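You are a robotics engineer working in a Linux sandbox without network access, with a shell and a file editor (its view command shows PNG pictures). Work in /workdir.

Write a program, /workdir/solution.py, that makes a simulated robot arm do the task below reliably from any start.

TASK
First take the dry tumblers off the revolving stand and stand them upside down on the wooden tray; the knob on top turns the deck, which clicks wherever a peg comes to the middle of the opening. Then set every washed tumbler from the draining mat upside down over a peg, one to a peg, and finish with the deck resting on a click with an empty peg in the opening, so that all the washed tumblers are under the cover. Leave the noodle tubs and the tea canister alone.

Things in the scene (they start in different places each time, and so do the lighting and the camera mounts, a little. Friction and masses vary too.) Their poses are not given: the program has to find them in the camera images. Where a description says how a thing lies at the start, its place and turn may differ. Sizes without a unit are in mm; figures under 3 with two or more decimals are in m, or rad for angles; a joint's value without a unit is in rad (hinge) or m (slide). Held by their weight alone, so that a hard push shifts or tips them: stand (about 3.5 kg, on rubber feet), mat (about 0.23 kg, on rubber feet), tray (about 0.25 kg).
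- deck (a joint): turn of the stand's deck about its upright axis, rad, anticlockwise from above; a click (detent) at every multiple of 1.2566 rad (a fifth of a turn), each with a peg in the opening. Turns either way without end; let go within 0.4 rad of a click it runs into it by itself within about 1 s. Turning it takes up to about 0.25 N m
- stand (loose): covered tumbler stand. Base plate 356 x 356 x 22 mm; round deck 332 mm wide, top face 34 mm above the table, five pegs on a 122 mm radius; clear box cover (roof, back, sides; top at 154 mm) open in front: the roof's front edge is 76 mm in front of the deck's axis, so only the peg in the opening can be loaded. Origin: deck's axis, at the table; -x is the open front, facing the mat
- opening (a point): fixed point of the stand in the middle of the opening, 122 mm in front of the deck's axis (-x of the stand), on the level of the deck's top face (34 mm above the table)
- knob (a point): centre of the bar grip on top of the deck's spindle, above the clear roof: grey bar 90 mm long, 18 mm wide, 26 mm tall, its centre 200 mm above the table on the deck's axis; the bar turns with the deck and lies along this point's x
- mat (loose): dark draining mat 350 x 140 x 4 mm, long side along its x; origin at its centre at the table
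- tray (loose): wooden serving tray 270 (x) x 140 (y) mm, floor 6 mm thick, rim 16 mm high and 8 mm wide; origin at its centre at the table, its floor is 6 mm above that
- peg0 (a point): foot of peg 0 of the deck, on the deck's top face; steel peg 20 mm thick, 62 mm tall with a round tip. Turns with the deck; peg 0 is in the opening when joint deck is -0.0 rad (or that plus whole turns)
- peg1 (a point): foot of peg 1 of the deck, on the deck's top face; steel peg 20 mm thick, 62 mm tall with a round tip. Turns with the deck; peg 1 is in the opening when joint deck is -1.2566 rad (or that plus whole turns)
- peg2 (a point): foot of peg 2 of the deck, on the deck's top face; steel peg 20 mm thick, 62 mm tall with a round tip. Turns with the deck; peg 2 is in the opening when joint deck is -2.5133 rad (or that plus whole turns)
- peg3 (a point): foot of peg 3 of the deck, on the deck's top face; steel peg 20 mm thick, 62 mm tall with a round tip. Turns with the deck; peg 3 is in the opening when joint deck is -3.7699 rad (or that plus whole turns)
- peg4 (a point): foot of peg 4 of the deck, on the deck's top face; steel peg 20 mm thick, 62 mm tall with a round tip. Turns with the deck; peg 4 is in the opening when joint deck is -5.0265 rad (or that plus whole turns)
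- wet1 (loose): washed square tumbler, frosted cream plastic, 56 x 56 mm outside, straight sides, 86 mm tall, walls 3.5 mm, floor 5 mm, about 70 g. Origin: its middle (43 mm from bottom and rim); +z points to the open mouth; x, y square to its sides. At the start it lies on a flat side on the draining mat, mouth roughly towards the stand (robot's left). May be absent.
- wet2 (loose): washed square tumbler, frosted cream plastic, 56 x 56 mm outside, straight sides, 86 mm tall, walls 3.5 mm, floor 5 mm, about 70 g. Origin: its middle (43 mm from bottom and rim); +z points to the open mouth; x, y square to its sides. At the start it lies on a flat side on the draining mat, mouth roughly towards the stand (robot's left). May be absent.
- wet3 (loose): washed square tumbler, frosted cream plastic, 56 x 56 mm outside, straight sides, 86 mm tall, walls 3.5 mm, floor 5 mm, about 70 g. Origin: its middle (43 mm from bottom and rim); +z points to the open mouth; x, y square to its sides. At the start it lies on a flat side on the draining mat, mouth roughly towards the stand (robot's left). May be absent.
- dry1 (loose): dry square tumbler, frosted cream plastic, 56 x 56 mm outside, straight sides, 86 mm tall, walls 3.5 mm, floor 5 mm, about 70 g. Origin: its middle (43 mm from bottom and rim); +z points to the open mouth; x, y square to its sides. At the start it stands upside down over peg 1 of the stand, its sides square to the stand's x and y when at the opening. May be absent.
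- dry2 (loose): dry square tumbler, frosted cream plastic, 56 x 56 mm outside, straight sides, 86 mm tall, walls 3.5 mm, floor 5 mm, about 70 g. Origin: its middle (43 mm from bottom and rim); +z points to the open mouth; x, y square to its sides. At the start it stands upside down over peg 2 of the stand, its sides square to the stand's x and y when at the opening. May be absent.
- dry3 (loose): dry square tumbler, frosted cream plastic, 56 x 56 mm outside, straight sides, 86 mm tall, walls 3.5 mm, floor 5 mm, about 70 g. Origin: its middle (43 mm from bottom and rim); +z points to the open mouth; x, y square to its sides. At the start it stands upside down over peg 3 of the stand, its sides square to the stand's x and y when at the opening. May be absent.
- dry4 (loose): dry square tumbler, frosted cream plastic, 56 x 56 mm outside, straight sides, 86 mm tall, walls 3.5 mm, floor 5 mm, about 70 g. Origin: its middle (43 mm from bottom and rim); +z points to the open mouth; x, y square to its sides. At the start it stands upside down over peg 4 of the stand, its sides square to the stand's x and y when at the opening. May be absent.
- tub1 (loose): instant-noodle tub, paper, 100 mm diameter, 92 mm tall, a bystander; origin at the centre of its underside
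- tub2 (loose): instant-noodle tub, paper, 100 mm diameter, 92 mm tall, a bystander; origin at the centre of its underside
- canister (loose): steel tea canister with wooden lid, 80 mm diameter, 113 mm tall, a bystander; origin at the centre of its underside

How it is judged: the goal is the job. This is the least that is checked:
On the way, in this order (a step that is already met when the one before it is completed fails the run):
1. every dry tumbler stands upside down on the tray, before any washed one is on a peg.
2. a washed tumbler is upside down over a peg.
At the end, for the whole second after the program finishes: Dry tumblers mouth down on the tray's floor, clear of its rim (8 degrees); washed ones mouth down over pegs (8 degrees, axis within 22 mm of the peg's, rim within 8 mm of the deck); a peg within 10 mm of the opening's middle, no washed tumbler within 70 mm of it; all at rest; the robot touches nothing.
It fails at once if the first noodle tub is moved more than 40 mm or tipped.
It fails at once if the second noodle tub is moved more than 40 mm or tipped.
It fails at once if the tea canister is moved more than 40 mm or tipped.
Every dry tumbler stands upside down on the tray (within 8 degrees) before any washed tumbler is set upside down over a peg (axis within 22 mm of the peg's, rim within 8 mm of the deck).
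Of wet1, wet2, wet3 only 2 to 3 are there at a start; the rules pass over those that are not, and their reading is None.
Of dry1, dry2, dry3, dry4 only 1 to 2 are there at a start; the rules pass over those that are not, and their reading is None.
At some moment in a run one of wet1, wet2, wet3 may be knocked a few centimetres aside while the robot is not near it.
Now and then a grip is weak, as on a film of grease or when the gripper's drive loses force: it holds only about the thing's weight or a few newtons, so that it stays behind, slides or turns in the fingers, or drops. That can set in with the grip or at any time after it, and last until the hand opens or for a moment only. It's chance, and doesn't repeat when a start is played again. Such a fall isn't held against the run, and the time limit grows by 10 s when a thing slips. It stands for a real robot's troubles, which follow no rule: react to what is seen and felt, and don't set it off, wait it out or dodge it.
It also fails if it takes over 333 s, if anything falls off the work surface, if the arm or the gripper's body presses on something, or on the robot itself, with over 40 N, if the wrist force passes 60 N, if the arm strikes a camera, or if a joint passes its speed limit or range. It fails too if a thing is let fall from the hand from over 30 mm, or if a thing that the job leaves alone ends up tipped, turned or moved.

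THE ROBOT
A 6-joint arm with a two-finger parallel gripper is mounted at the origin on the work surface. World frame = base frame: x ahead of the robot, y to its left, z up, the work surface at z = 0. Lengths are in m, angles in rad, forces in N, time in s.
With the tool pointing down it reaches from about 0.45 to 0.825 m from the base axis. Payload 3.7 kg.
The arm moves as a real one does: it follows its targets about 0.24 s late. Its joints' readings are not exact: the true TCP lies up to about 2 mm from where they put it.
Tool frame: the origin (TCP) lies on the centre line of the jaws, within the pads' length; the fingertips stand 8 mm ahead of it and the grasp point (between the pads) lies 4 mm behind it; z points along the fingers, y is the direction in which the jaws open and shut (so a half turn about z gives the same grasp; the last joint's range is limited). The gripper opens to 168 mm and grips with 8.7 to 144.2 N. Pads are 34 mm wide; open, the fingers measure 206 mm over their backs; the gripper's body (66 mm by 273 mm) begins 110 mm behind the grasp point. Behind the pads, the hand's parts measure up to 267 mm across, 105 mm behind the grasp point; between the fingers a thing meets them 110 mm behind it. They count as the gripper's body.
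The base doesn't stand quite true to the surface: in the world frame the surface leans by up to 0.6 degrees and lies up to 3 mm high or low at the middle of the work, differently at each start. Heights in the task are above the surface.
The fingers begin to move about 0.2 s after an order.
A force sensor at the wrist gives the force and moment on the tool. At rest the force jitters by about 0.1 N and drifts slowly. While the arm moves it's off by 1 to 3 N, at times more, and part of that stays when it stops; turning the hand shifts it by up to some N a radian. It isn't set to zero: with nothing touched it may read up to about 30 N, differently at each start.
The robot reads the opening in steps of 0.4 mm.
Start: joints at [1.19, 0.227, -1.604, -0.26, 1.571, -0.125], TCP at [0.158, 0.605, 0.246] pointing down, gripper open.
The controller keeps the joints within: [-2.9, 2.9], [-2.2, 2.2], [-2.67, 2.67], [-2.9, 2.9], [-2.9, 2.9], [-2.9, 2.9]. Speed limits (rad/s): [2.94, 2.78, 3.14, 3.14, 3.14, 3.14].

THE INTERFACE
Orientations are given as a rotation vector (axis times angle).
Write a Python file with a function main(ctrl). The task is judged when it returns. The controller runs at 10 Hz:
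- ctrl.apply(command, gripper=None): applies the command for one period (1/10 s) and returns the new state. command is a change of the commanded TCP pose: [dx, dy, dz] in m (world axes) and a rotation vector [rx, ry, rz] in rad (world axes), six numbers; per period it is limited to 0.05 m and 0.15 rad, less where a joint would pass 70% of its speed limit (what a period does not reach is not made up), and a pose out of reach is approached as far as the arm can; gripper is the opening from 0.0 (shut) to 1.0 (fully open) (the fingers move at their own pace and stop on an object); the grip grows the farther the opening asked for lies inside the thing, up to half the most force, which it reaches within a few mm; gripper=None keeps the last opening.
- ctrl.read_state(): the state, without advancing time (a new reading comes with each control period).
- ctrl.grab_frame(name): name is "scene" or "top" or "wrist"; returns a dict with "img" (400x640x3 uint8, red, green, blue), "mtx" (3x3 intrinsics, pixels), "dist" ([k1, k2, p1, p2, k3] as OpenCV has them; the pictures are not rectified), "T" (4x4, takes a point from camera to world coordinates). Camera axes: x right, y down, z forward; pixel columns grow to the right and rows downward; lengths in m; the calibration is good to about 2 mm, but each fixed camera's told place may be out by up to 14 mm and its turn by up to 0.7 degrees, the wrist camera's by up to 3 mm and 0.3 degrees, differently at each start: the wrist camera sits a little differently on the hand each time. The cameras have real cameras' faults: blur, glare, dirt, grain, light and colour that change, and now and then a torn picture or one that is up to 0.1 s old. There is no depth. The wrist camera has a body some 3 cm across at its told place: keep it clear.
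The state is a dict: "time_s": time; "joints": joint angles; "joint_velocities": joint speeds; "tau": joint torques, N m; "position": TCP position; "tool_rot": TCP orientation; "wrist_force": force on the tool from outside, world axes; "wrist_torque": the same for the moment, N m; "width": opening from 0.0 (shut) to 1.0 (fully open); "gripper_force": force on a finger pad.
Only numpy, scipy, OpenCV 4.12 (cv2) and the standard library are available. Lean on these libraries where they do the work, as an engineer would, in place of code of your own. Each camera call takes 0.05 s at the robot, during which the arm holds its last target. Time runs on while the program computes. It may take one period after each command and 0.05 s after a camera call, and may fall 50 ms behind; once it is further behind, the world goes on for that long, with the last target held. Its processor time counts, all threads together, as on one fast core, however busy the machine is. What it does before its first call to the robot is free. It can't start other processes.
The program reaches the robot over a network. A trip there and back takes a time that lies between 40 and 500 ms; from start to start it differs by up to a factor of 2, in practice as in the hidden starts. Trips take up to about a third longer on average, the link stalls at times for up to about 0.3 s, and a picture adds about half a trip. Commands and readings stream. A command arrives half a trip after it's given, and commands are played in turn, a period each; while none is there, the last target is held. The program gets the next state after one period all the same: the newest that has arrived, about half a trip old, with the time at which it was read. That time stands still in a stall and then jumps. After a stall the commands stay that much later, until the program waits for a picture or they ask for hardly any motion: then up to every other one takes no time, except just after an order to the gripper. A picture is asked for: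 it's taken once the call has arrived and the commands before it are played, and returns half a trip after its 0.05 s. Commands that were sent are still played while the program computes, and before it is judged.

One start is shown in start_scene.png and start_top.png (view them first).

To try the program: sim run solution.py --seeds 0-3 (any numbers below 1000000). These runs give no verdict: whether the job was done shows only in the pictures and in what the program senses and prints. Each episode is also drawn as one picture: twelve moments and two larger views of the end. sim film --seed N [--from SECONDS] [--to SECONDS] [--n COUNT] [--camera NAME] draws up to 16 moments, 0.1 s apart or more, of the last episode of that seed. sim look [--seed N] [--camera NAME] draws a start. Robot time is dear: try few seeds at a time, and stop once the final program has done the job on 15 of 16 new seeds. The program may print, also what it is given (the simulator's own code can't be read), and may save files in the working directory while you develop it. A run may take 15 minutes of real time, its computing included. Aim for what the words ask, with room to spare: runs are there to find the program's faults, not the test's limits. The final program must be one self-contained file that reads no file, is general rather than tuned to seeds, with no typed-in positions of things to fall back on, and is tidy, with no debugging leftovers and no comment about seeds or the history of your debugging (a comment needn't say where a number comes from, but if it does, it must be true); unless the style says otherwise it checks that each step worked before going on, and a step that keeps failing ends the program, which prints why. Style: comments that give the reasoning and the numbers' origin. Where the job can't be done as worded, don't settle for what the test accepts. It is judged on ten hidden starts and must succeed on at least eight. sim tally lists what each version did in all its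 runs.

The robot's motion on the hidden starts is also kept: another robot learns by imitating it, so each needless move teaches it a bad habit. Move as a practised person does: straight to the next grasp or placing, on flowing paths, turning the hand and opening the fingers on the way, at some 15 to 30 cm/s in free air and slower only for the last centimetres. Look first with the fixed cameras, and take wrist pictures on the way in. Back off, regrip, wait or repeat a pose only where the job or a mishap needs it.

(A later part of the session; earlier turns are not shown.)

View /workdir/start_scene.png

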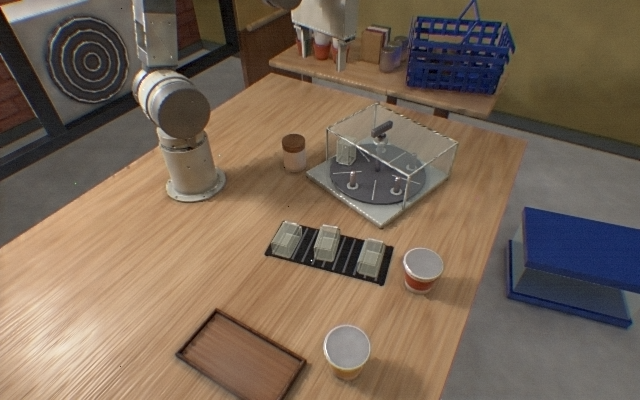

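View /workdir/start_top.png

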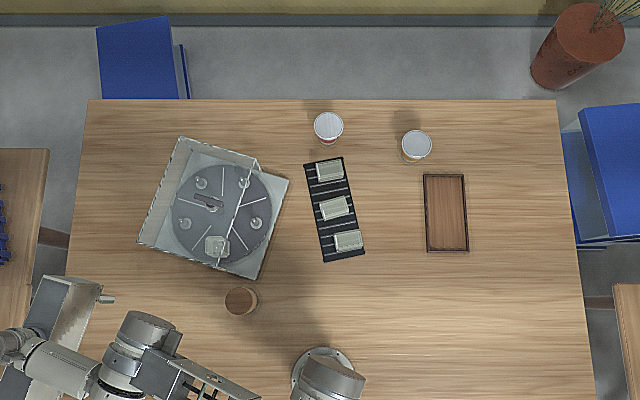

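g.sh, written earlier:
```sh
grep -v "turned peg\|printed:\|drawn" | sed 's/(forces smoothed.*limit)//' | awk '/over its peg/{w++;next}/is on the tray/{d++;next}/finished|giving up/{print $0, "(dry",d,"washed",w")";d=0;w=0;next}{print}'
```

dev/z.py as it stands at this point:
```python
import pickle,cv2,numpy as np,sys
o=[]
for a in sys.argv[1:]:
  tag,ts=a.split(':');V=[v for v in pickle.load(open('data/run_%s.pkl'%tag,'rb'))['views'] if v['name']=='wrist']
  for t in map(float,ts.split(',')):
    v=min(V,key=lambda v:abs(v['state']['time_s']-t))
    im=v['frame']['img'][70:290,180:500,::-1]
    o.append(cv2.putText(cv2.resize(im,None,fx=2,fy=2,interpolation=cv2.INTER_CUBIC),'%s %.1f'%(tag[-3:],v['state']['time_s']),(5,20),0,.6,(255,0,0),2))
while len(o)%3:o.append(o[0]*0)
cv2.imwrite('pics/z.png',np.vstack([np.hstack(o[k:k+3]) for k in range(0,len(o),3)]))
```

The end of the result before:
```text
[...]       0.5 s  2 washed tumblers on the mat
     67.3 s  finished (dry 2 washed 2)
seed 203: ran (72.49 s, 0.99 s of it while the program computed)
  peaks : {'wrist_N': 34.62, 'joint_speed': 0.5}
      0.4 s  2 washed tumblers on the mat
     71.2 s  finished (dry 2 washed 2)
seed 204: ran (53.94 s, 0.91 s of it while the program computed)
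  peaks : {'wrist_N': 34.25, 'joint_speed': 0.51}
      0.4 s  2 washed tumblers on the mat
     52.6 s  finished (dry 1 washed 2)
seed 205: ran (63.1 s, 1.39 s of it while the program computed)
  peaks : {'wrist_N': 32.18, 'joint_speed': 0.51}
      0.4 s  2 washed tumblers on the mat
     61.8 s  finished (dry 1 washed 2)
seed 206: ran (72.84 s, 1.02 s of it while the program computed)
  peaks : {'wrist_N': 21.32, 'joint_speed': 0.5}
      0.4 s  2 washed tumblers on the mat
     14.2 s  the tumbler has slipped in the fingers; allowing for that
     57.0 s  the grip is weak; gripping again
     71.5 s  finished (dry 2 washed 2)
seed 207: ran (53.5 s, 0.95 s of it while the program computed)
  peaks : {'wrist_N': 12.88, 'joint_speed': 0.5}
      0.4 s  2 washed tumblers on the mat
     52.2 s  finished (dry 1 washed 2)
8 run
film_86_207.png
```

```bash
cd /workdir; cat > dev/ends.py <<'E'
import cv2,sys,glob,os,numpy as np
o=[]
for s in sys.argv[1:]:
    im=cv2.imread(max(glob.glob('pics/film_*_%s.png'%s),key=os.path.getmtime))
    a=np.hstack([cv2.resize(im[450:675,900:],(480,360)),cv2.resize(im[675:1000,:600],(560,303))[:300].repeat(1,0) if 0 else cv2.resize(im[675:,:600],(480,360)),cv2.resize(im[760:1060,670:1070],(480,360))])
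    o.append(cv2.putText(a,s,(5,40),0,1,(0,0,255),2))
cv2.imwrite('pics/z.png',np.vstack(o))
E
python3 dev/ends.py 200 201 202 203; cp pics/z.png pics/e1.png; python3 dev/ends.py 204 205 206 207; cp pics/z.png pics/e2.png
```

View /workdir/pics/e1.png

View /workdir/pics/e2.png

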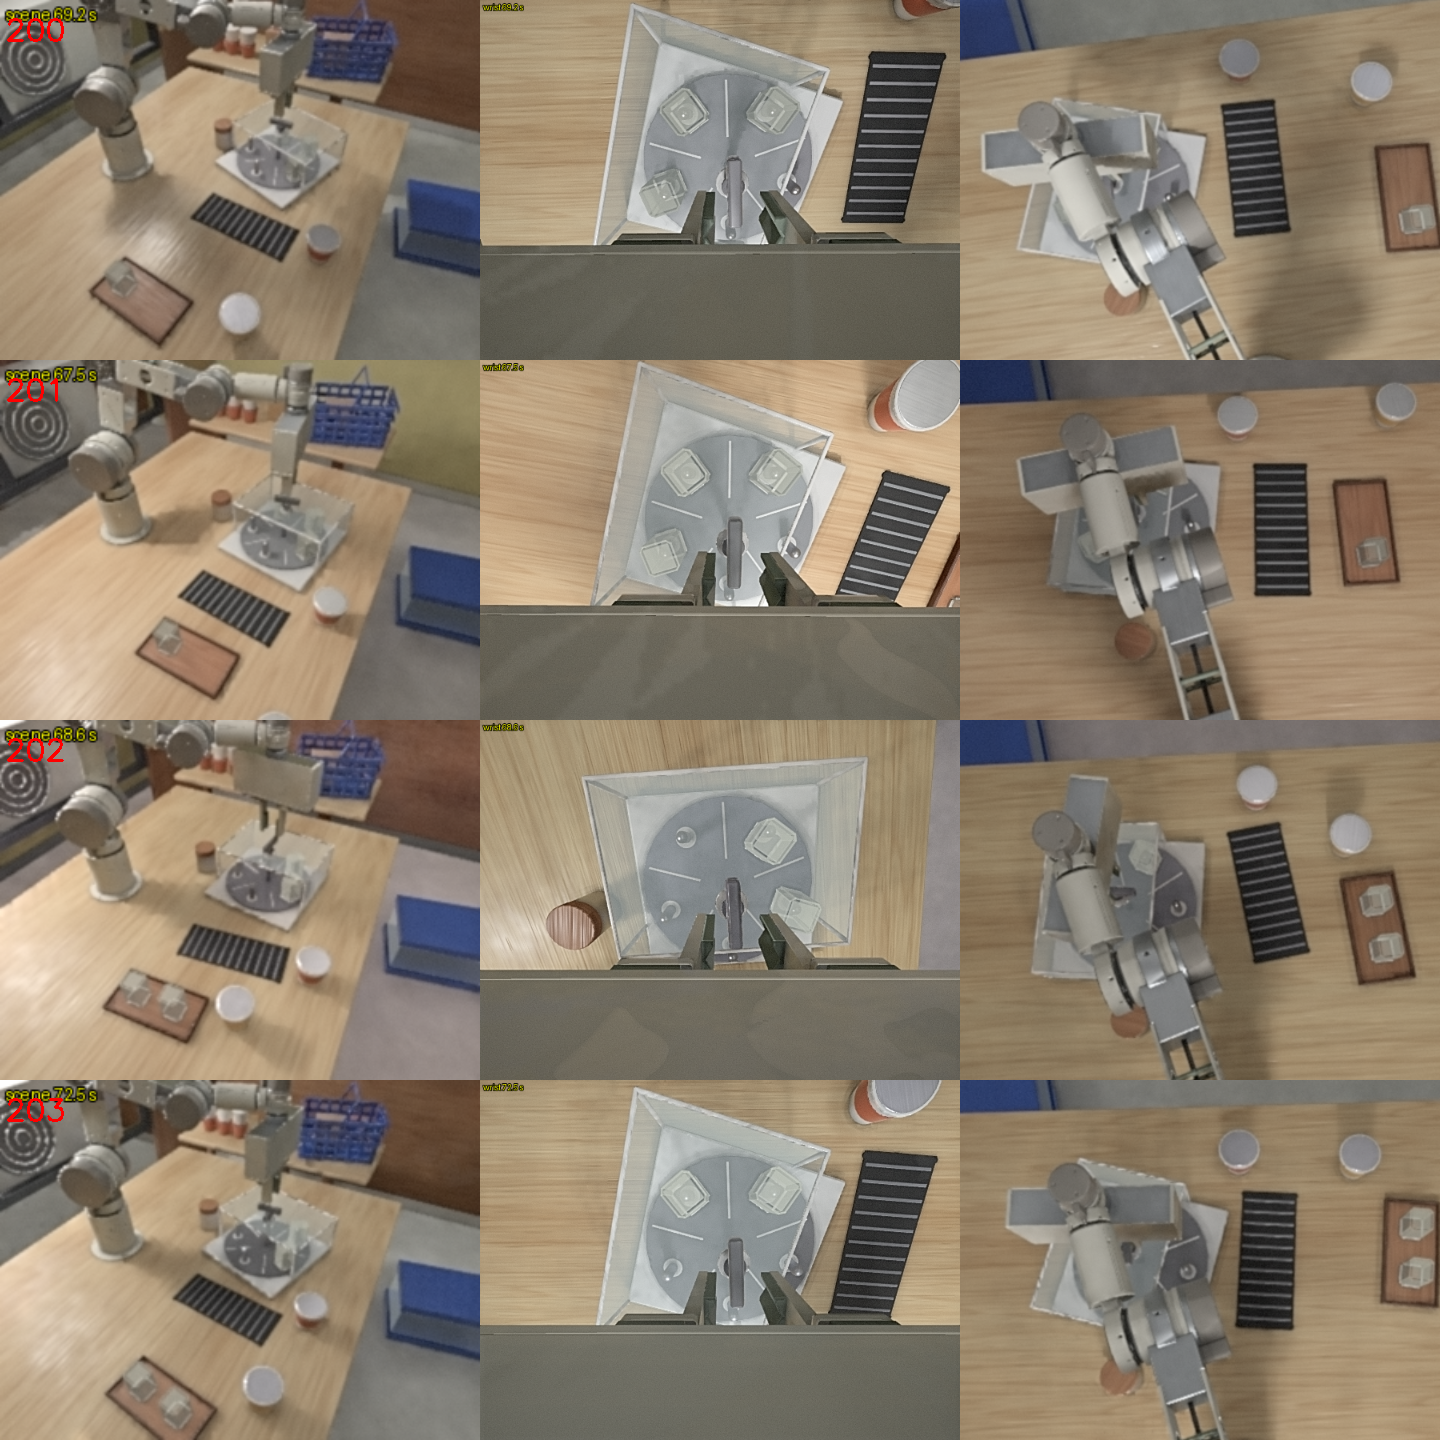

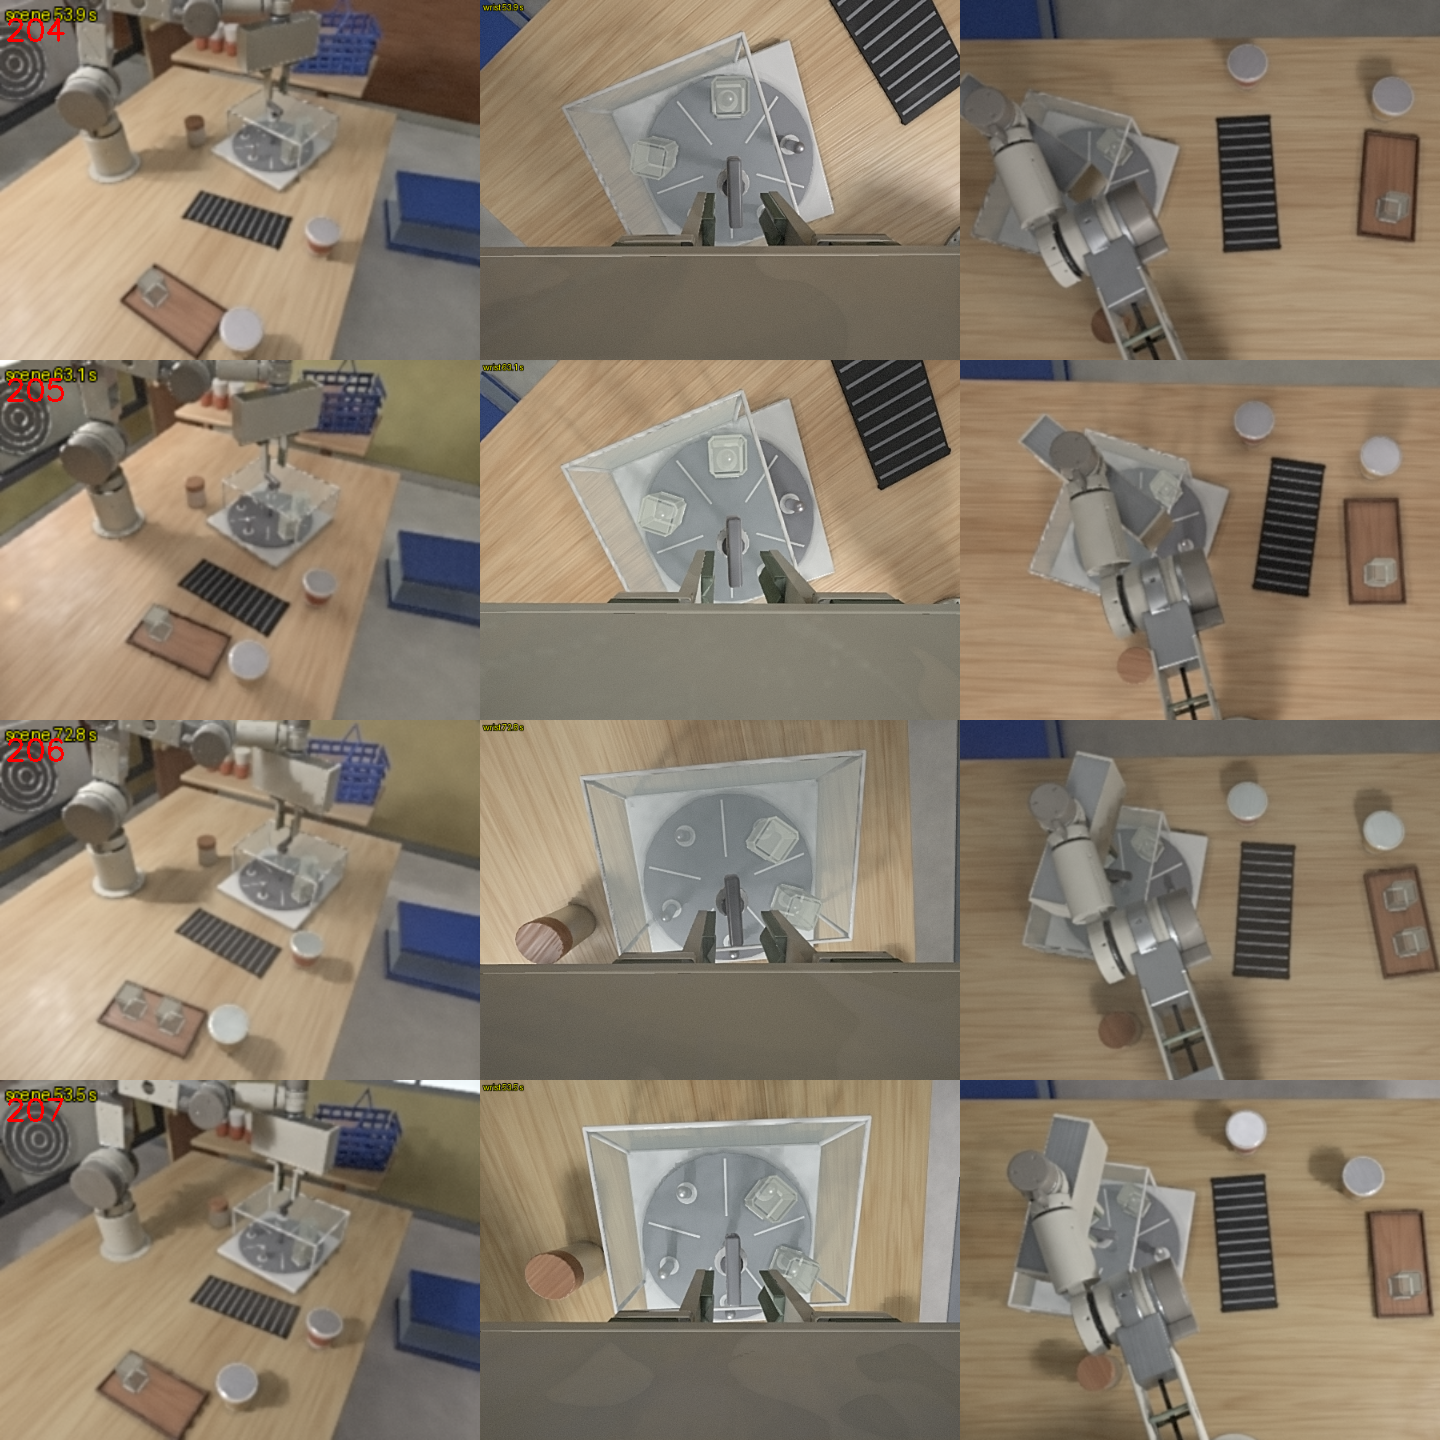

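```bash
cd /workdir; sed -n '/^# -* the arm/,/^# -* keeping clear/p' solution.py | sed -n '1,22p;36,60p;88,260p'; sed -n '/def knob_turn/,/def measure_stand/p' solution.py; sed -n '/^class View/,/def project/p' solution.py; awk 'length>120' solution.py; python3 -m pyflakes solution.py
```

```text
# ---------------------------------------------------------------- the arm

# Link lengths fitted to logged joint readings and TCP poses.  Joints 2 to 4 are parallel,
# joint 5 turns about the wrist link, and joint 6 about the tool's axis.
SHOULDER, UPPER_ARM, FOREARM, WRIST_LINK, TOOL_LENGTH, SIDE_OFFSET = 0.3096, 0.3346, 0.3257, 0.2302, 0.3054, 0.078
JOINT_LIMITS = np.array([2.9, 2.2, 2.67, 2.9, 2.9, 2.9])
PERIOD, FULL_OPENING, GRASP_POINT = 0.1, 0.168, -0.004
# The controller drops whatever exceeds 1.5 rad/s of tool turn or 70 % of a joint's speed
# limit (1.95 rad/s at least), so stay well below both.
TURN_SPEED, JOINT_SPEED = 1.35, 1.6
FAST, NEAR, SLOW = 0.28, 0.13, 0.032    # m/s: free air, beside things, the last centimetre
FIRM_GRIP = 60.0        # a sound grip reads 70 to 72 N, weak ones have read 2 to 30 N

Posture = namedtuple("Posture", "joints link elbow joint4 wrist")
Waypoint = namedtuple("Waypoint", "pose speed opening", defaults=(FAST, None))


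def posture(T):
    """Inverse kinematics (elbow up, as at the start) of one tool pose or a stack of them."""
    position, x_axis, z_axis = T[..., :3, 3], T[..., :3, 0], T[..., :3, 2]
    wrist = position - TOOL_LENGTH * z_axis
    radius = np.maximum(np.hypot(wrist[..., 0], wrist[..., 1]), SIDE_OFFSET)

def reachable(T):
    """Within the joints' range, clear of the singular postures and of the robot's own column."""
    arm = posture(T)
    q = arm.joints
    return ((np.abs(q) < JOINT_LIMITS - 0.08).all(-1) & (q[..., 2] < -0.3) & (np.sin(q[..., 4]) > 0.35)
            & (norm(arm.joint4[..., :2], axis=-1) > 0.175))


def creep(T):
    """A waypoint slow enough for a touch anywhere on the way down to stay near 35 N.

    The arm goes on for some 0.3 s after a touch.  It was measured to press with 8 N/mm when
    the tool points down, and with 3 to 5 N/mm when a slant lets the wrist give.
    """
    return Waypoint(T, 0.011 + 0.011 * norm(T[:2, 2]))


def to_coordinates(T):
    """Position, tool axis and joint 6: blending these never takes joint 6 past its range."""
    return np.r_[T[:3, 3], T[:3, 2], posture(T).joints[5]]


def from_coordinates(u):
    T = np.tile(np.eye(4), (len(u), 1, 1))
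    return np.concatenate(path), np.array(legs)


class Interrupted(Exception):
    """A move was broken off."""


class Bumped(Interrupted):
    """The wrist felt more force than the move allows."""


class GripLost(Interrupted):
    """The fingers have closed on nothing."""


class GripWeak(Interrupted):
    """The fingers still touch the thing but have lost their force."""


class Arm:
    """Streams smooth moves and watches force and grip while it does."""

    def __init__(self, ctrl):
        self.ctrl = ctrl
        self.state = ctrl.read_state()
        self.target = self.tool
        self.asked_opening = self.opening
        self.held_width, self.gripped_at = None, None       # the thing in the hand, and where it was taken
        self.firm = False       # the grip has had its full force ever since
        self.camera_mount = None
        self.tare()

    @property
    def tool(self):
        return pose(self.state["position"], self.state["tool_rot"])

    @property
    def opening(self):
        return self.state["width"] * FULL_OPENING

    @property
    def force(self):
        return self.state["wrist_force"] - self.free_force

    def tare(self):
        """The force sensor has an offset; call this whenever the hand is slow and free."""
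        self.free_force = np.array(self.state["wrist_force"])

    def step(self, T=None, opening=None):
        T = self.target if T is None else T
        turn = Rotation.from_matrix(T[:3, :3] @ self.target[:3, :3].T).as_rotvec()
        self.asked_opening = self.asked_opening if opening is None else opening
        self.state = self.ctrl.apply(np.r_[T[:3, 3] - self.target[:3, 3], turn],
                                     None if opening is None else min(opening / FULL_OPENING, 1.0))
        self.target = T

    def wait(self, seconds):
        for _ in range(round(seconds / PERIOD)):
            self.step()

    def halt(self):
        """The target runs ahead of the arm; taking it back stops the arm sooner and unloads it."""
        ends = np.array([to_coordinates(T) for T in (self.target, self.tool)])
        distance, turn = apart(self.target, self.tool)
        for T in from_coordinates(np.linspace(*ends, 2 + int(max(distance / 0.03, turn / 0.12)))[1:]):
            self.step(T)

    def watch(self, force_limit, landing=False):
        """Break off if the wrist is loaded or the grip has failed."""
        trouble = None
        if self.held_width:
            if self.opening < self.held_width - 0.005:
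                self.held_width, trouble = None, GripLost
            elif self.firm and self.state["gripper_force"] < FIRM_GRIP:
                # In mid-air there is nowhere better to take the thing than on to its goal.
                self.firm = False
                trouble = GripWeak if landing or apart(self.tool, self.gripped_at)[0] < 0.04 else None
        if norm(self.force) > force_limit:
            trouble = Bumped
        if trouble:
            if trouble is Bumped or landing:
                self.halt()
            raise trouble

    def move(self, waypoints, force_limit=20.0, landing=False):
        """Run through the waypoints without stopping; each gives its leg's speed and opening.

        A landing is broken off as soon as the grip weakens.  Returns the widest opening read on the way.
        """
        u, legs = rounded_path([self.target] + [w.pose for w in waypoints])
        T = from_coordinates(u)
        turns = Rotation.from_matrix(T[1:, :3, :3] @ np.swapaxes(T[:-1, :3, :3], 1, 2)).magnitude()
        durations = np.max([norm(np.diff(u[:, :3], axis=0), axis=1)
                            / np.array([w.speed for w in waypoints])[legs[1:]], turns / TURN_SPEED,
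                            np.abs(np.diff(posture(T).joints, axis=0)).max(1) / JOINT_SPEED], 0)
        clock = np.r_[0, np.cumsum(durations + 1e-6)]
        # Averaging the progress over 0.4 s rounds off every change of speed, start and stop too.
        distance = np.r_[0, np.cumsum(norm(np.diff(u[:, :3], axis=0), axis=1) + 0.1 * turns + 1e-9)]
        times = np.arange(PERIOD, clock[-1] + 0.5, PERIOD)[:, None] - np.linspace(0, 0.4, 9)
        progress = np.interp(times, clock, distance).mean(1)
        targets = from_coordinates(np.column_stack([np.interp(progress, distance, c) for c in u.T]))
        widest = 0.0
        for target, leg in zip(targets, np.interp(progress, distance, legs).astype(int)):
            opening = waypoints[leg].opening
            self.step(target, None if opening == self.asked_opening else opening)
            self.watch(force_limit, landing)
            widest = max(widest, self.opening)
        return widest

    def set_opening(self, opening):
        """Move the fingers and wait until they get there or stop on something."""
        self.held_width, self.firm = None, False
        closing = opening < self.opening
        self.step(opening=opening)
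        for _ in range(25):
            before = self.opening
            self.step()
            stopped = closing and before - self.opening < 0.001 and self.state["gripper_force"] > 1
            if stopped or abs(self.opening - opening) < (0.001 if closing else 0.006):
                break

    def grip(self, width):
        """Close firmly on a thing of the given width; whether it is there."""
        self.set_opening(width - 0.012)     # deep enough for a loss to show in the opening
        if -0.004 < self.opening - width < 0.008:       # one that lies askew can stay so in the pads
            self.held_width, self.firm, self.gripped_at = width, True, self.target
        return self.firm

    def picture(self, name):
        """A view in which the robot itself is masked."""
        view = View(name, self.ctrl.grab_frame(name))
        self.state = self.ctrl.read_state()
        cube = grid(*[(-1, 1)] * 3)
        if name == "wrist":
            if self.camera_mount is None:       # the first picture is taken at rest
                self.camera_mount = inv(self.tool) @ view.told
            tool = view.tool = view.told @ inv(self.camera_mount)
            view.unrest = apart(tool, self.target)[0]
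            view.free[int(view.project(transform(tool, np.array([(0.033, 0, -0.116)])))[0, 1]):] = 0
        else:
            tool, arm = self.tool, posture(self.tool)
            view.hide(transform(tool, cube * (0.040, 0.145, 0.055) - 0.16 * Z))
            chain = [0 * Z, SHOULDER * Z, arm.elbow, arm.joint4, arm.wrist, tool[:3, 3] - 0.2 * tool[:3, 2]]
            for a, b, radius in zip(chain, chain[1:], (0.09, 0.08, 0.08, 0.05, 0.04)):
                view.hide(np.concatenate([a + radius * cube, b + radius * cube]))
        # A held tumbler stands out in front of the fingers, so they hide nothing of it.
        for side in () if self.held_width else (1, -1):
            view.hide(transform(tool, cube * (0.017, 0.011, 0.061) + (0, side * (self.opening / 2 + 0.010), -0.052)))
        return view


# ---------------------------------------------------------------- keeping clear of things
    def knob_turn(self, pegs, last):
        """The grip on the knob and the turn that bring one of the pegs to the opening soonest."""
        options = []
        # What follows a turn is a grasp with the camera on the stand's side of the hand.
        following = joint6(self.layout.pose("stand") @ flat_pose(-PEG_CIRCLE, 0, 0) @ POINTING_DOWN)
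        for peg, side in itertools.product(pegs, (0, np.pi)):
            turn = wrap(-peg * CLICK - self.layout.deck_angle)
            # 5 mm above the bar's middle the fingertips stay clear of the hub beneath it.
            grip = self.layout.pose("deck") @ flat_pose(0, 0, side, KNOB_HEIGHT + GRASP_POINT + 0.005) @ POINTING_DOWN
            start, end = joint6(grip), joint6(grip) - turn
            if max(abs(start), abs(end)) < JOINT_LIMITS[5] - 0.09:
                cost = 2 * abs(turn) + abs(start - joint6(self.arm.target)) + (0 if last else abs(following - end))
                options.append((cost, grip, turn))
        if not options:     # neither grip has the range for all of it, so go a click at a time
            return self.knob_turn([self.peg_in_opening + 1, self.peg_in_opening - 1], last)
        return min(options, key=lambda option: option[0])[1:]

    def read_deck(self, view):
        """Measure the deck's angle: the markings give it to a fifth of a turn, the bar the rest."""
        def at(angle):
            return self.layout.pose("stand") @ flat_pose(0, 0, angle)

        angle = max(steps(CLICK / 2, 0.025), key=lambda a: score([view], lambda *_: DECK_EDGES, at(a)))
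        angle = angle if abs(angle) > 0.06 else 0.0
        self.layout.deck_angle = max(angle + CLICK * np.arange(5),
                                     key=lambda a: search([view], KNOB.silhouette, at(a), 0.002, 0.001)[1])

    def turn_deck(self, wanted, last=False):
        """Bring one of the pegs that wanted() lists to the opening."""
        arm, layout = self.arm, self.layout
        for _ in range(5):
            if self.rests_at(wanted()):
                return
            grip, turn = self.knob_turn(wanted(), last)
            try:
                if self.stand_measured:
                    self.travel(shifted(grip, 0.055 * Z), KNOB_OPENING, then=[Waypoint(grip, NEAR)])
                else:
                    self.travel(shifted(grip, 0.075 * Z), KNOB_OPENING)
                    self.measure_stand()
                    grip, turn = self.knob_turn(wanted(), last)
                    self.travel(shifted(grip, 0.055 * Z), then=[Waypoint(grip, NEAR)])
                # A tight grip fights the spindle wherever the two axes differ (2 mm gave over
                # 30 N).  So the pads take the bar with a little play, like a spanner, and the
                # click takes up the 0.15 rad of backlash.
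                arm.set_opening(KNOB_HOLD)
                widest = arm.move([Waypoint(grip @ flat_pose(0, 0, -turn))], 42.0)
                turned = widest < KNOB_HOLD + 0.004     # else the bar has prised the fingers open
            except Interrupted:
                turned = False
            arm.set_opening(max(KNOB_OPENING, arm.opening))
            layout.loosen("stand", 0.001)       # it may have crept
            self.leave(0.055)
            if turned:
                layout.deck_angle += turn
                self.say(f"turned peg {self.peg_in_opening} to the opening")
            else:
                self.say("the knob did not turn as planned; looking at the deck")
                arm.move(self.way_out, np.inf)
                self.way_out = []
                self.travel(shifted(grip, 0.075 * Z))
                self.read_deck(self.look([], settle=0.8)[0])
                self.look(["stand"], settle=0)
        raise Failure("the deck cannot be turned to the wanted peg")

    def measure_stand(self):
class View:
    """One picture, with the means to compare models with it."""

    def __init__(self, name, frame):
        self.name = name
        self.matrix, self.distortion = np.array(frame["mtx"]), np.array(frame["dist"])
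        self.told = self.camera = np.array(frame["T"])
        self.tool = None        # for the wrist camera: the tool's pose when the picture was taken
        self.unrest = 0.0       # and how far the arm then still was from its target
        # Warmth sets grey and cream apart from wood, yellowness sets cream apart from grey.
        # Ratios keep contrasts independent of the exposure; the 25 tames noise in the dark.
        # Fog or glare on the wrist camera lifts its darkest pixels above the usual 25; that is taken off.
        smooth = cv2.GaussianBlur(frame["img"].astype(np.float32), (0, 0), 0.8)
        veil = np.clip(np.percentile(smooth[:280:2, ::2].min(2), 0.5) - 25, 0, 45) if name == "wrist" else 0
        red, green, blue = cv2.split(np.maximum(smooth - np.float32(veil), 0) + 25)
        grey = (red + green + blue) / 3
        self.image = cv2.merge([grey / cv2.blur(grey, (31, 31)),
                                cv2.GaussianBlur(cv2.log(2 * red / (green + blue)), (0, 0), 0.6),
                                cv2.GaussianBlur(cv2.log(green / blue), (0, 0), 1.2), cv2.log(grey)])
        self.blue, self.burnt = cv2.log(blue), smooth[..., 1] > 247
        self.clear_contrast = CLEAR_CONTRAST
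        self.cream, self.surface = np.zeros_like(grey), np.zeros(grey.shape, np.uint8)
        self.free = np.zeros(grey.shape, np.uint8)      # 0 where something is in the way
        self.free[3:-3, 3:-3] = 1
        self.gap = 2.5 if name == "wrist" else 1.5      # px from an edge to its two sides

    def project(self, points, camera=None):
```

```bash
cd /workdir; sim run solution.py --seeds 208-215 | sh dev/g.sh; python3 dev/ends.py 208 209 210 211; cp pics/z.png pics/e1.png; python3 dev/ends.py 212 213 214 215; cp pics/z.png pics/e2.png
```

View /workdir/pics/e1.png

View /workdir/pics/e2.png

```text
seed 208: ran (84.88 s, 1.95 s of it while the program computed)
  peaks : {'wrist_N': 30.34, 'joint_speed': 0.51}
      0.4 s  2 washed tumblers on the mat
     83.5 s  finished (dry 2 washed 2)
seed 209: ran (4.56 s, 1.62 s of it while the program computed)
  peaks : {'wrist_N': 0.04, 'joint_speed': 0.0}
      2.8 s  giving up: the fixed cameras do not show the stand, the tray and the washed tumblers on their mat (dry 0 washed 0)
seed 210: ran (55.58 s, 0.91 s of it while the program computed)
  peaks : {'wrist_N': 17.57, 'joint_speed': 0.49}
      0.4 s  2 washed tumblers on the mat
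     23.7 s  the grip is weak; gripping again
     54.2 s  finished (dry 1 washed 2)
seed 211: ran (75.41 s, 0.97 s of it while the program computed)
  peaks : {'wrist_N': 30.82, 'joint_speed': 0.45}
      0.4 s  2 washed tumblers on the mat
     11.0 s  the grip is weak; gripping again
     74.1 s  finished (dry 2 washed 2)
seed 212: ran (82.43 s, 1.19 s of it while the program computed)
  peaks : {'wrist_N': 35.43, 'joint_speed': 0.51}
      0.3 s  3 washed tumblers on the mat
     81.1 s  finished (dry 2 washed 3)
seed 213: ran (49.6 s, 0.8 s of it while the program computed)
  peaks : {'wrist_N': 29.55, 'joint_speed': 0.51}
      0.6 s  2 washed tumblers on the mat
     48.3 s  finished (dry 1 washed 2)
seed 214: ran (66.84 s, 0.99 s of it while the program computed)
  peaks : {'wrist_N': 31.34, 'joint_speed': 0.51}
      0.5 s  2 washed tumblers on the mat
     65.5 s  finished (dry 2 washed 2)
seed 215: ran (52.79 s, 0.82 s of it while the program computed)
  peaks : {'wrist_N': 19.13, 'joint_speed': 0.5}
      0.5 s  2 washed tumblers on the mat
     37.4 s  the grip is weak; gripping again
     51.5 s  finished (dry 1 washed 2)
8 run
Traceback (most recent call last):
  File "/workdir/dev/ends.py", line 4, in <module>
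    im=cv2.imread(max(glob.glob('pics/film_*_%s.png'%s),key=os.path.getmtime))
                  ~~~^^^^^^^^^^^^^^^^^^^^^^^^^^^^^^^^^^^^^^^^^^^^^^^^^^^^^^^^
ValueError: max() iterable argument is empty
```

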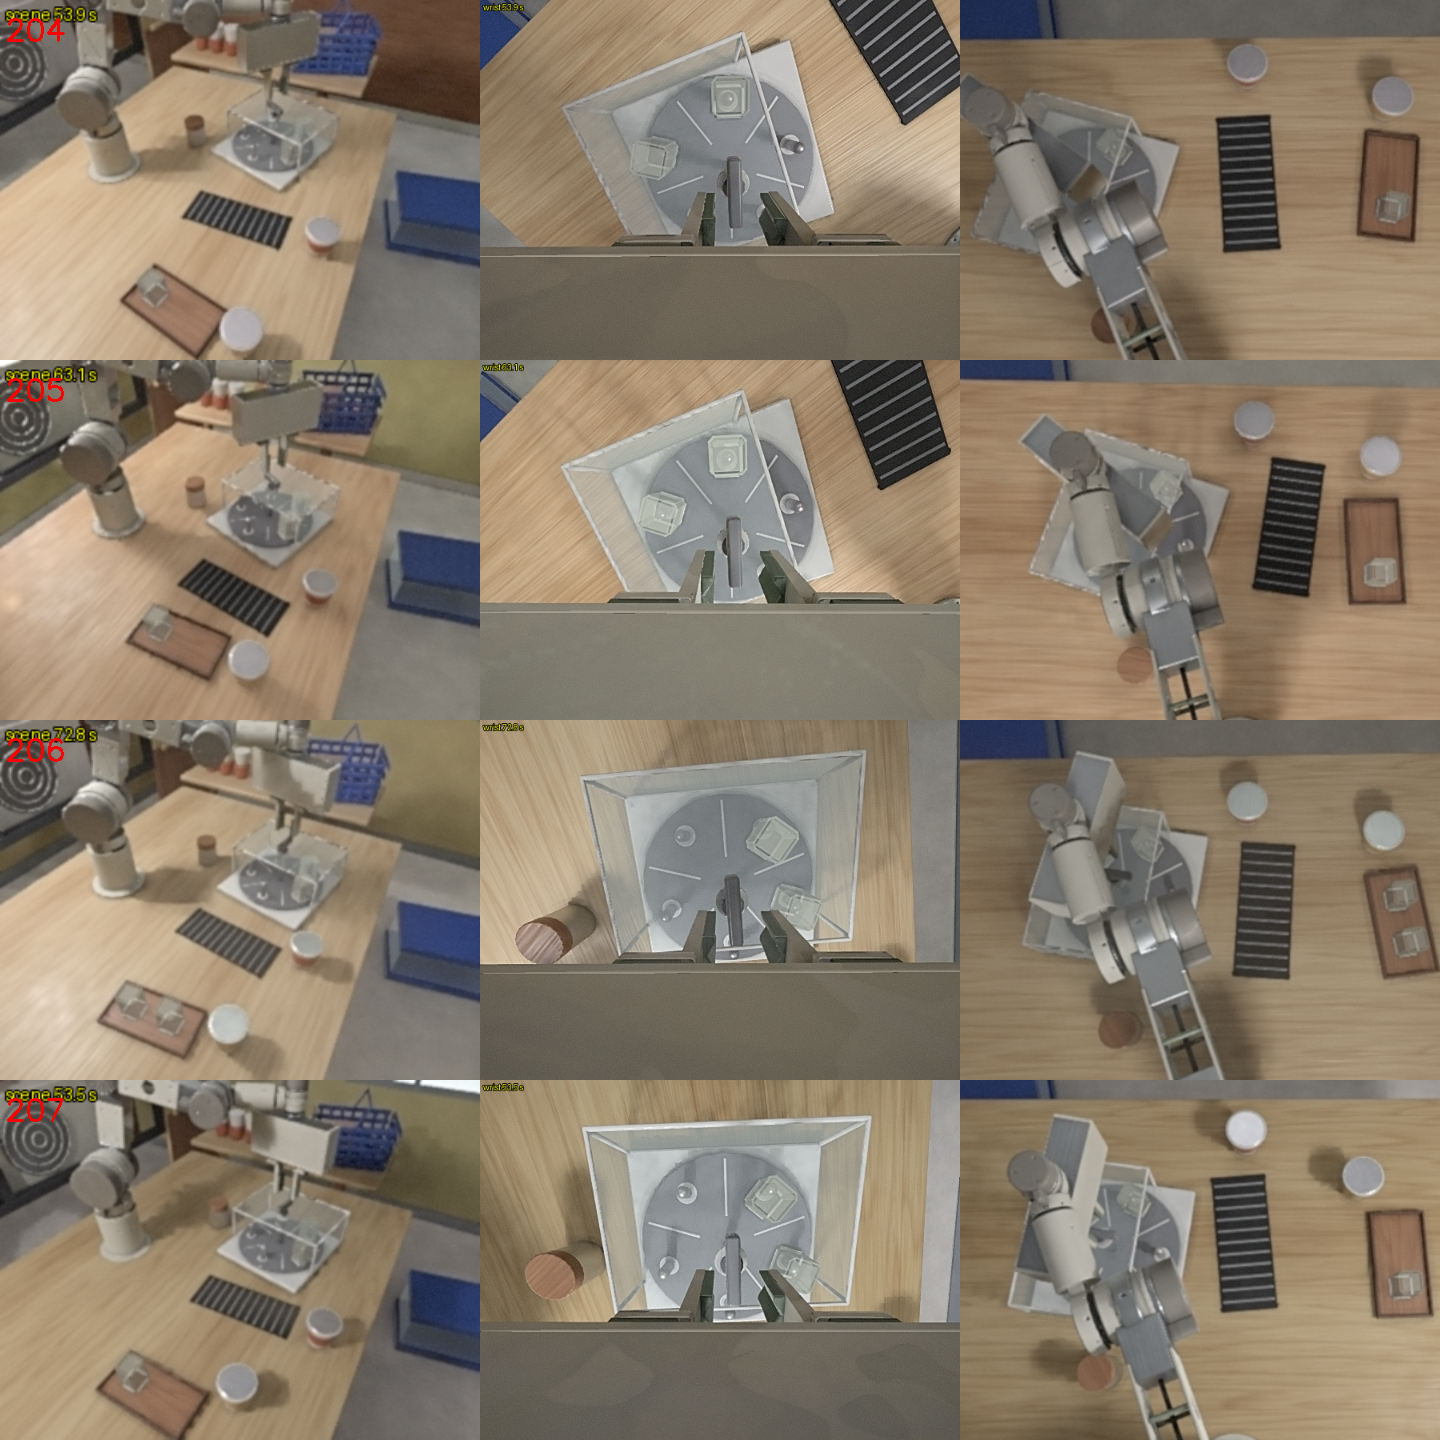

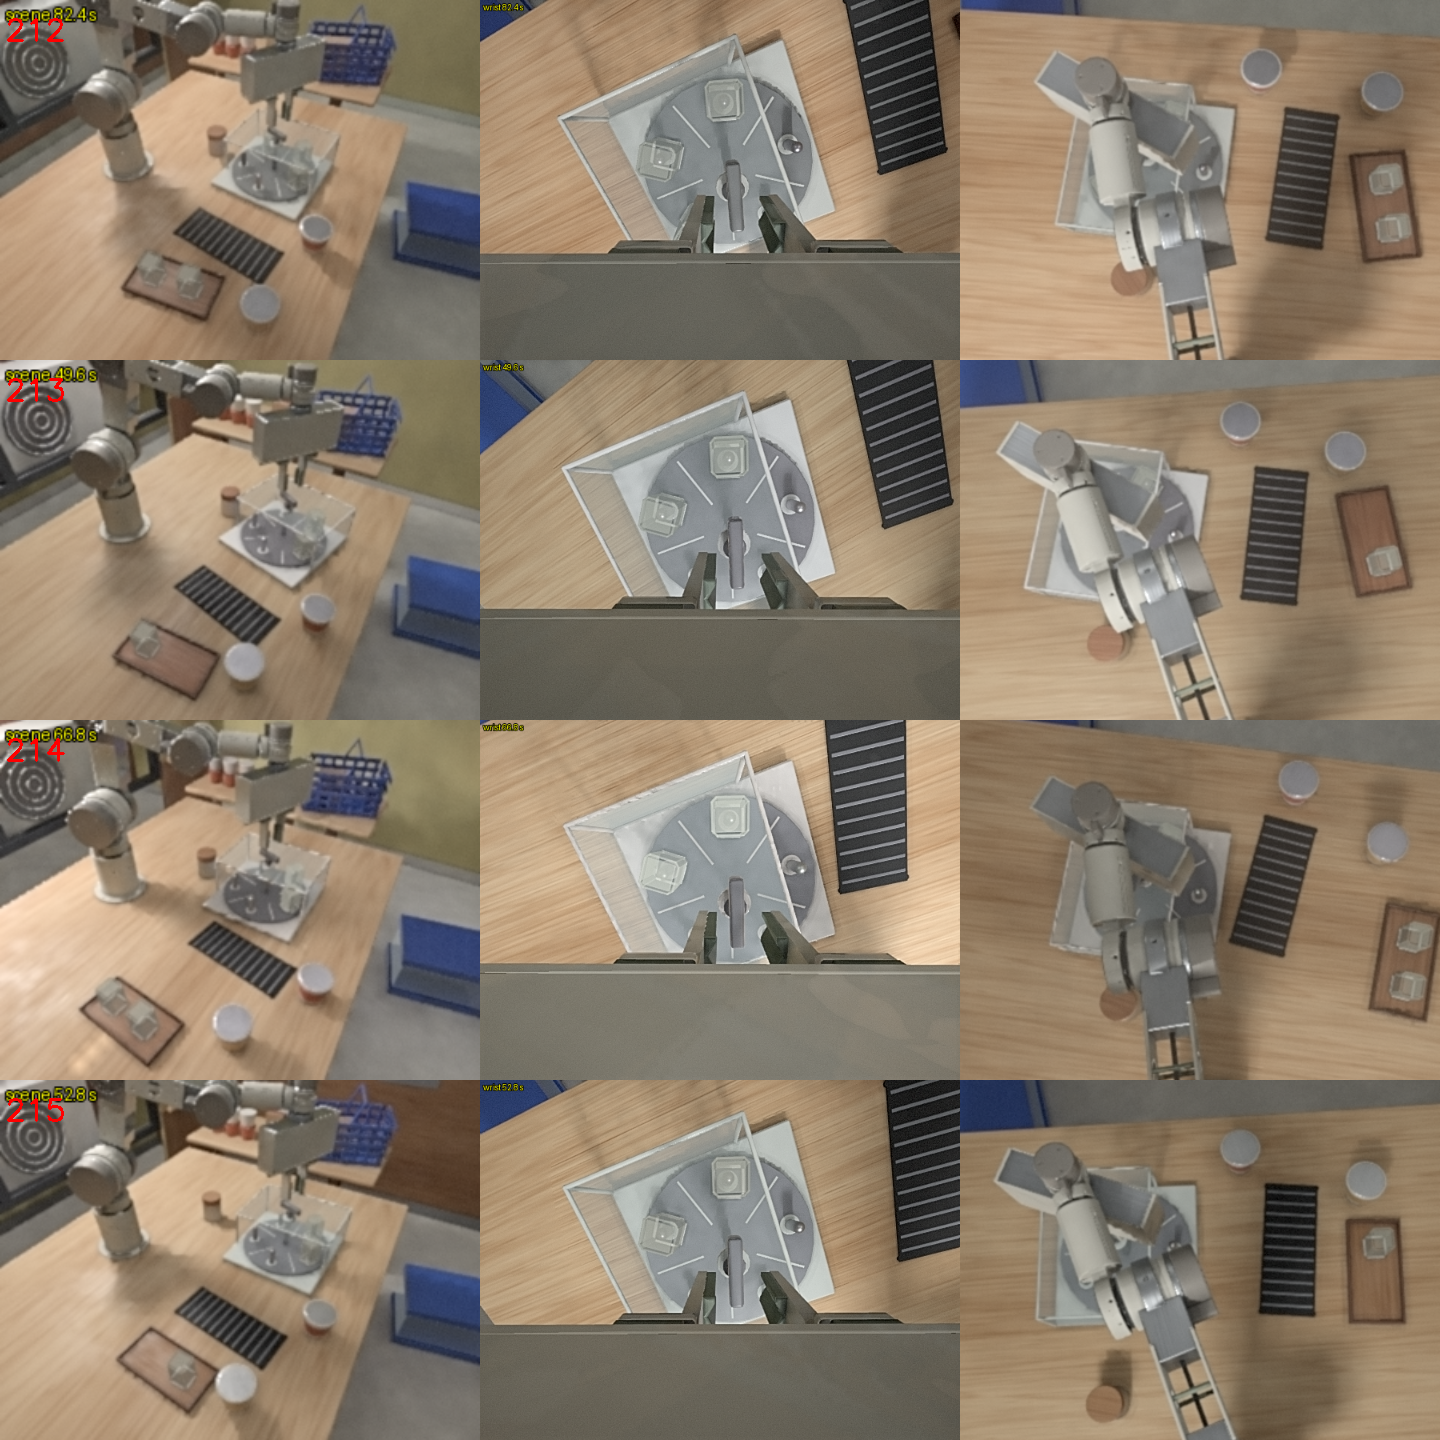

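```bash
cd /workdir; python3 dev/ends.py 208 210 211; cp pics/z.png pics/e1.png; sim look --seed 209 --camera top; sim film --seed 212 --from 73 --to 82.4 --n 8 --camera wrist; sim tally | tail -12; ls -t pics | head -3
```

View /workdir/pics/e1.png

```text
picture: /workdir/pics/look_3.png
picture: /workdir/pics/part_4_212.png
version 7, dev/run2.py: 8 runs, on seeds 0-7; peak wrist force 48 N, highest fall 0 mm, largest shift of a thing to be left alone 3 mm
version 8, dev/run.py: 4 runs, on seeds 0-3; peak wrist force 61 N, highest fall 0 mm, largest shift of a thing to be left alone 3 mm
version 9, dev/run.py: 4 runs, on seeds 4-7; peak wrist force 22 N, highest fall 0 mm, largest shift of a thing to be left alone 0 mm
version 10, dev/run.py: 8 runs, on seeds 16-23; peak wrist force 30 N, highest fall 60 mm, largest shift of a thing to be left alone 1 mm
version 11, dev/run.py: 8 runs, on seeds 21,23-29; peak wrist force 63 N, highest fall 54 mm, largest shift of a thing to be left alone 2 mm
version 12, dev/run.py: 8 runs, on seeds 21,25,28,30-34; peak wrist force 30 N, highest fall 1 mm, largest shift of a thing to be left alone 1 mm
version 13, dev/inj_32.py: 1 runs, on seeds 32; peak wrist force 18 N, highest fall 7 mm, largest shift of a thing to be left alone 0 mm
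version 14, dev/inj_31.py: 1 runs, on seeds 31; peak wrist force 24 N, highest fall 2 mm, largest shift of a thing to be left alone 0 mm
version 15, dev/inj_4.py: 1 runs, on seeds 4; peak wrist force 53 N, highest fall 4 mm, largest shift of a thing to be left alone 0 mm
version 16, solution.py: 8 runs, on seeds 100-107; peak wrist force 27 N, highest fall 1 mm, largest shift of a thing to be left alone 4 mm
version 17, dev/run.py: 2 runs, on seeds 100,105; peak wrist force 22 N, highest fall 0 mm, largest shift of a thing to be left alone 0 mm
version 18, solution.py as it stands: 16 runs, on seeds 200-215; peak wrist force 35 N, highest fall 1 mm, largest shift of a thing to be left alone 1 mm
part_4_212.png
look_3.png
e1.png
```

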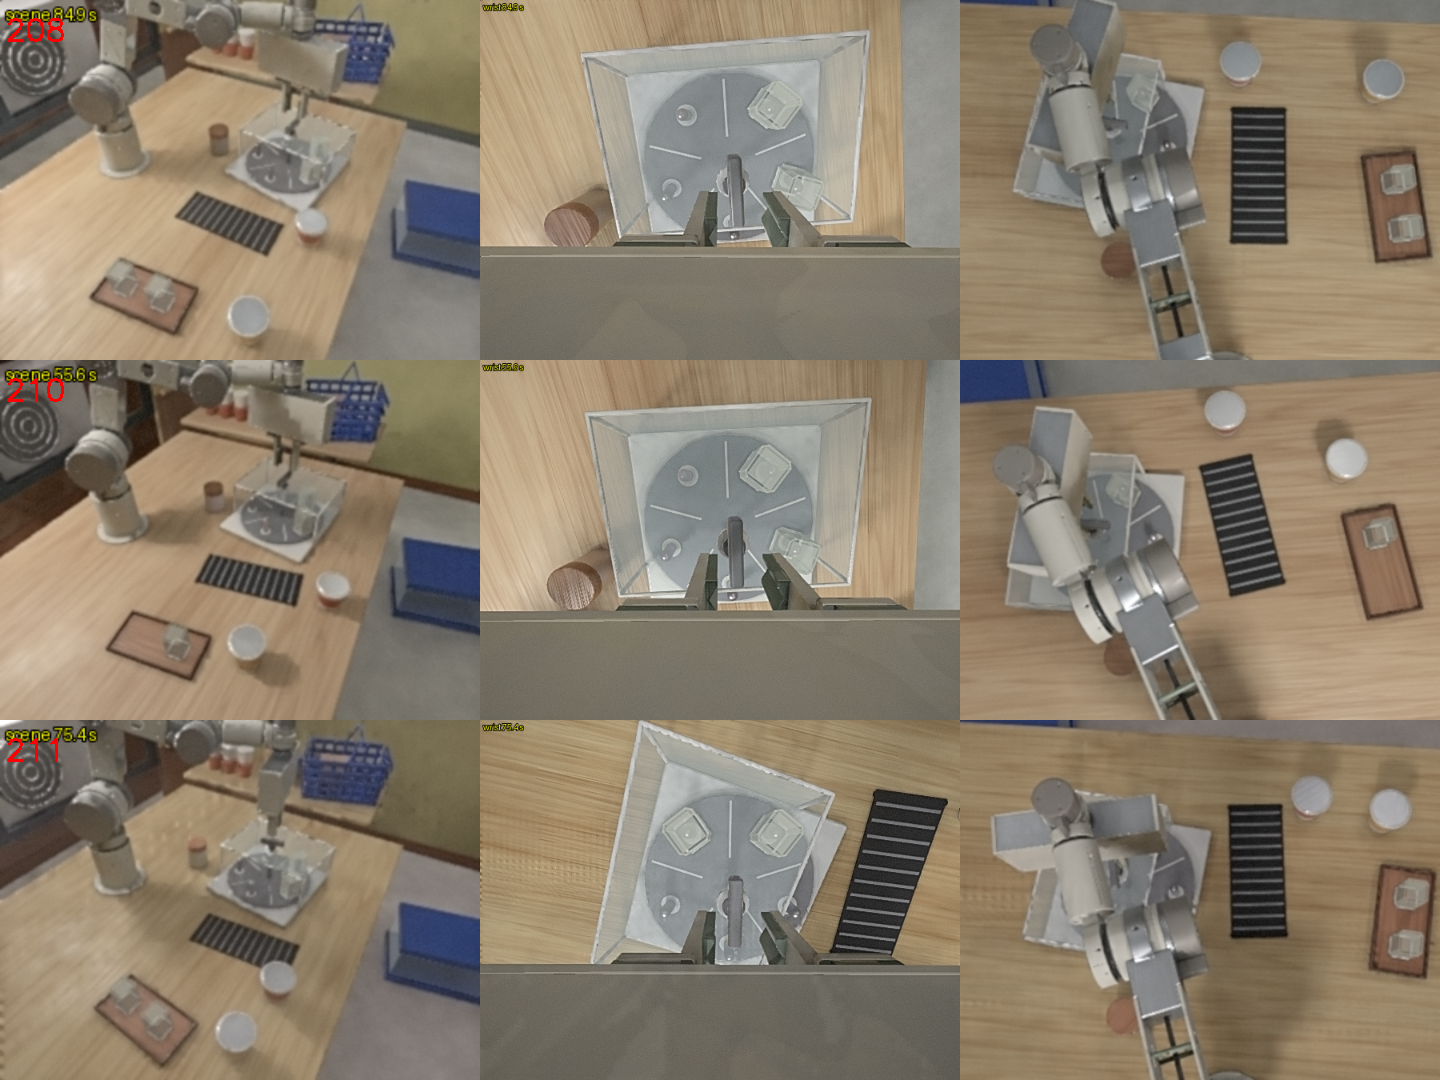

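View /workdir/pics/look_3.png

View /workdir/pics/part_4_212.png

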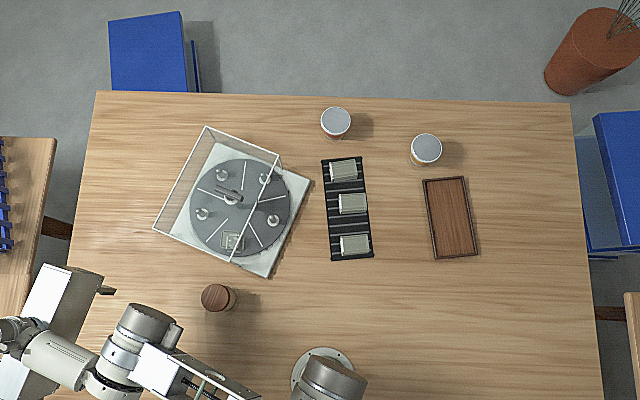

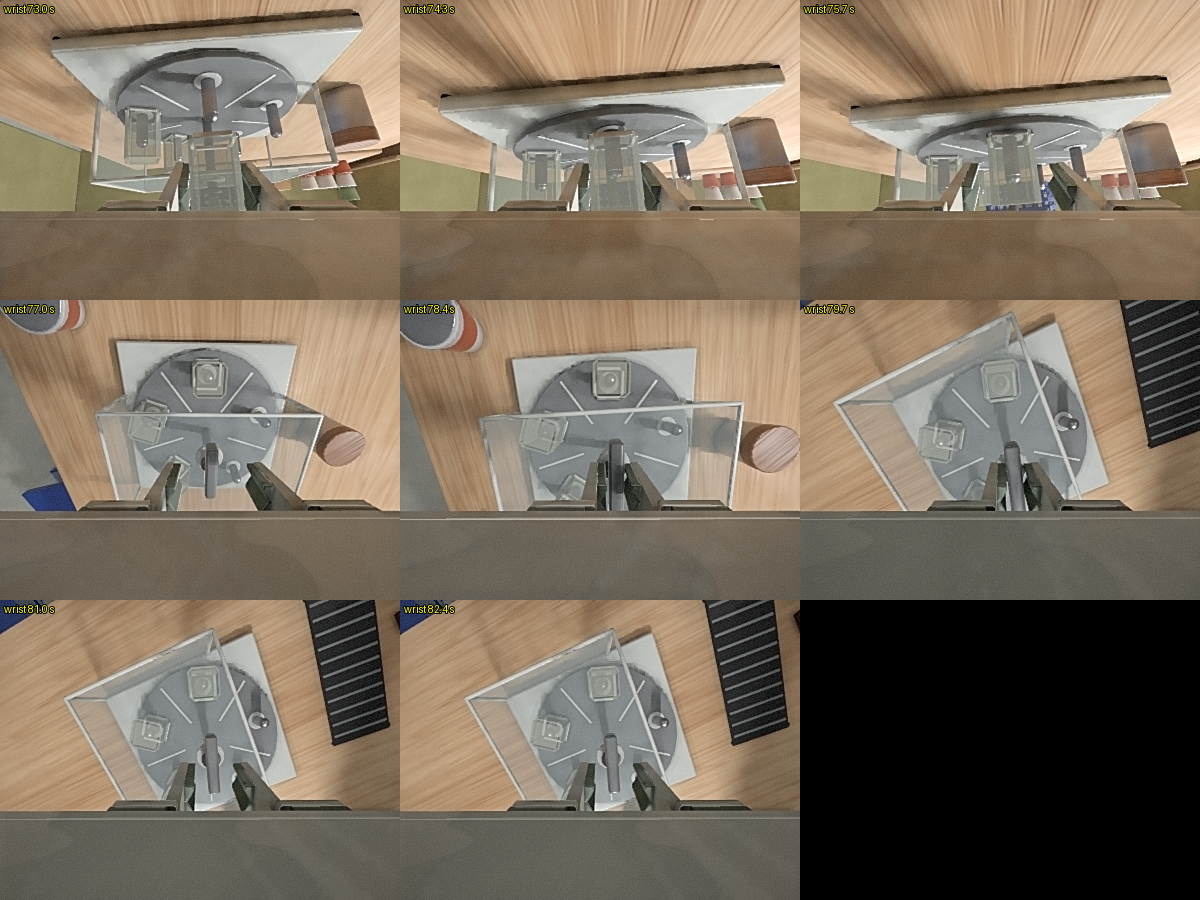

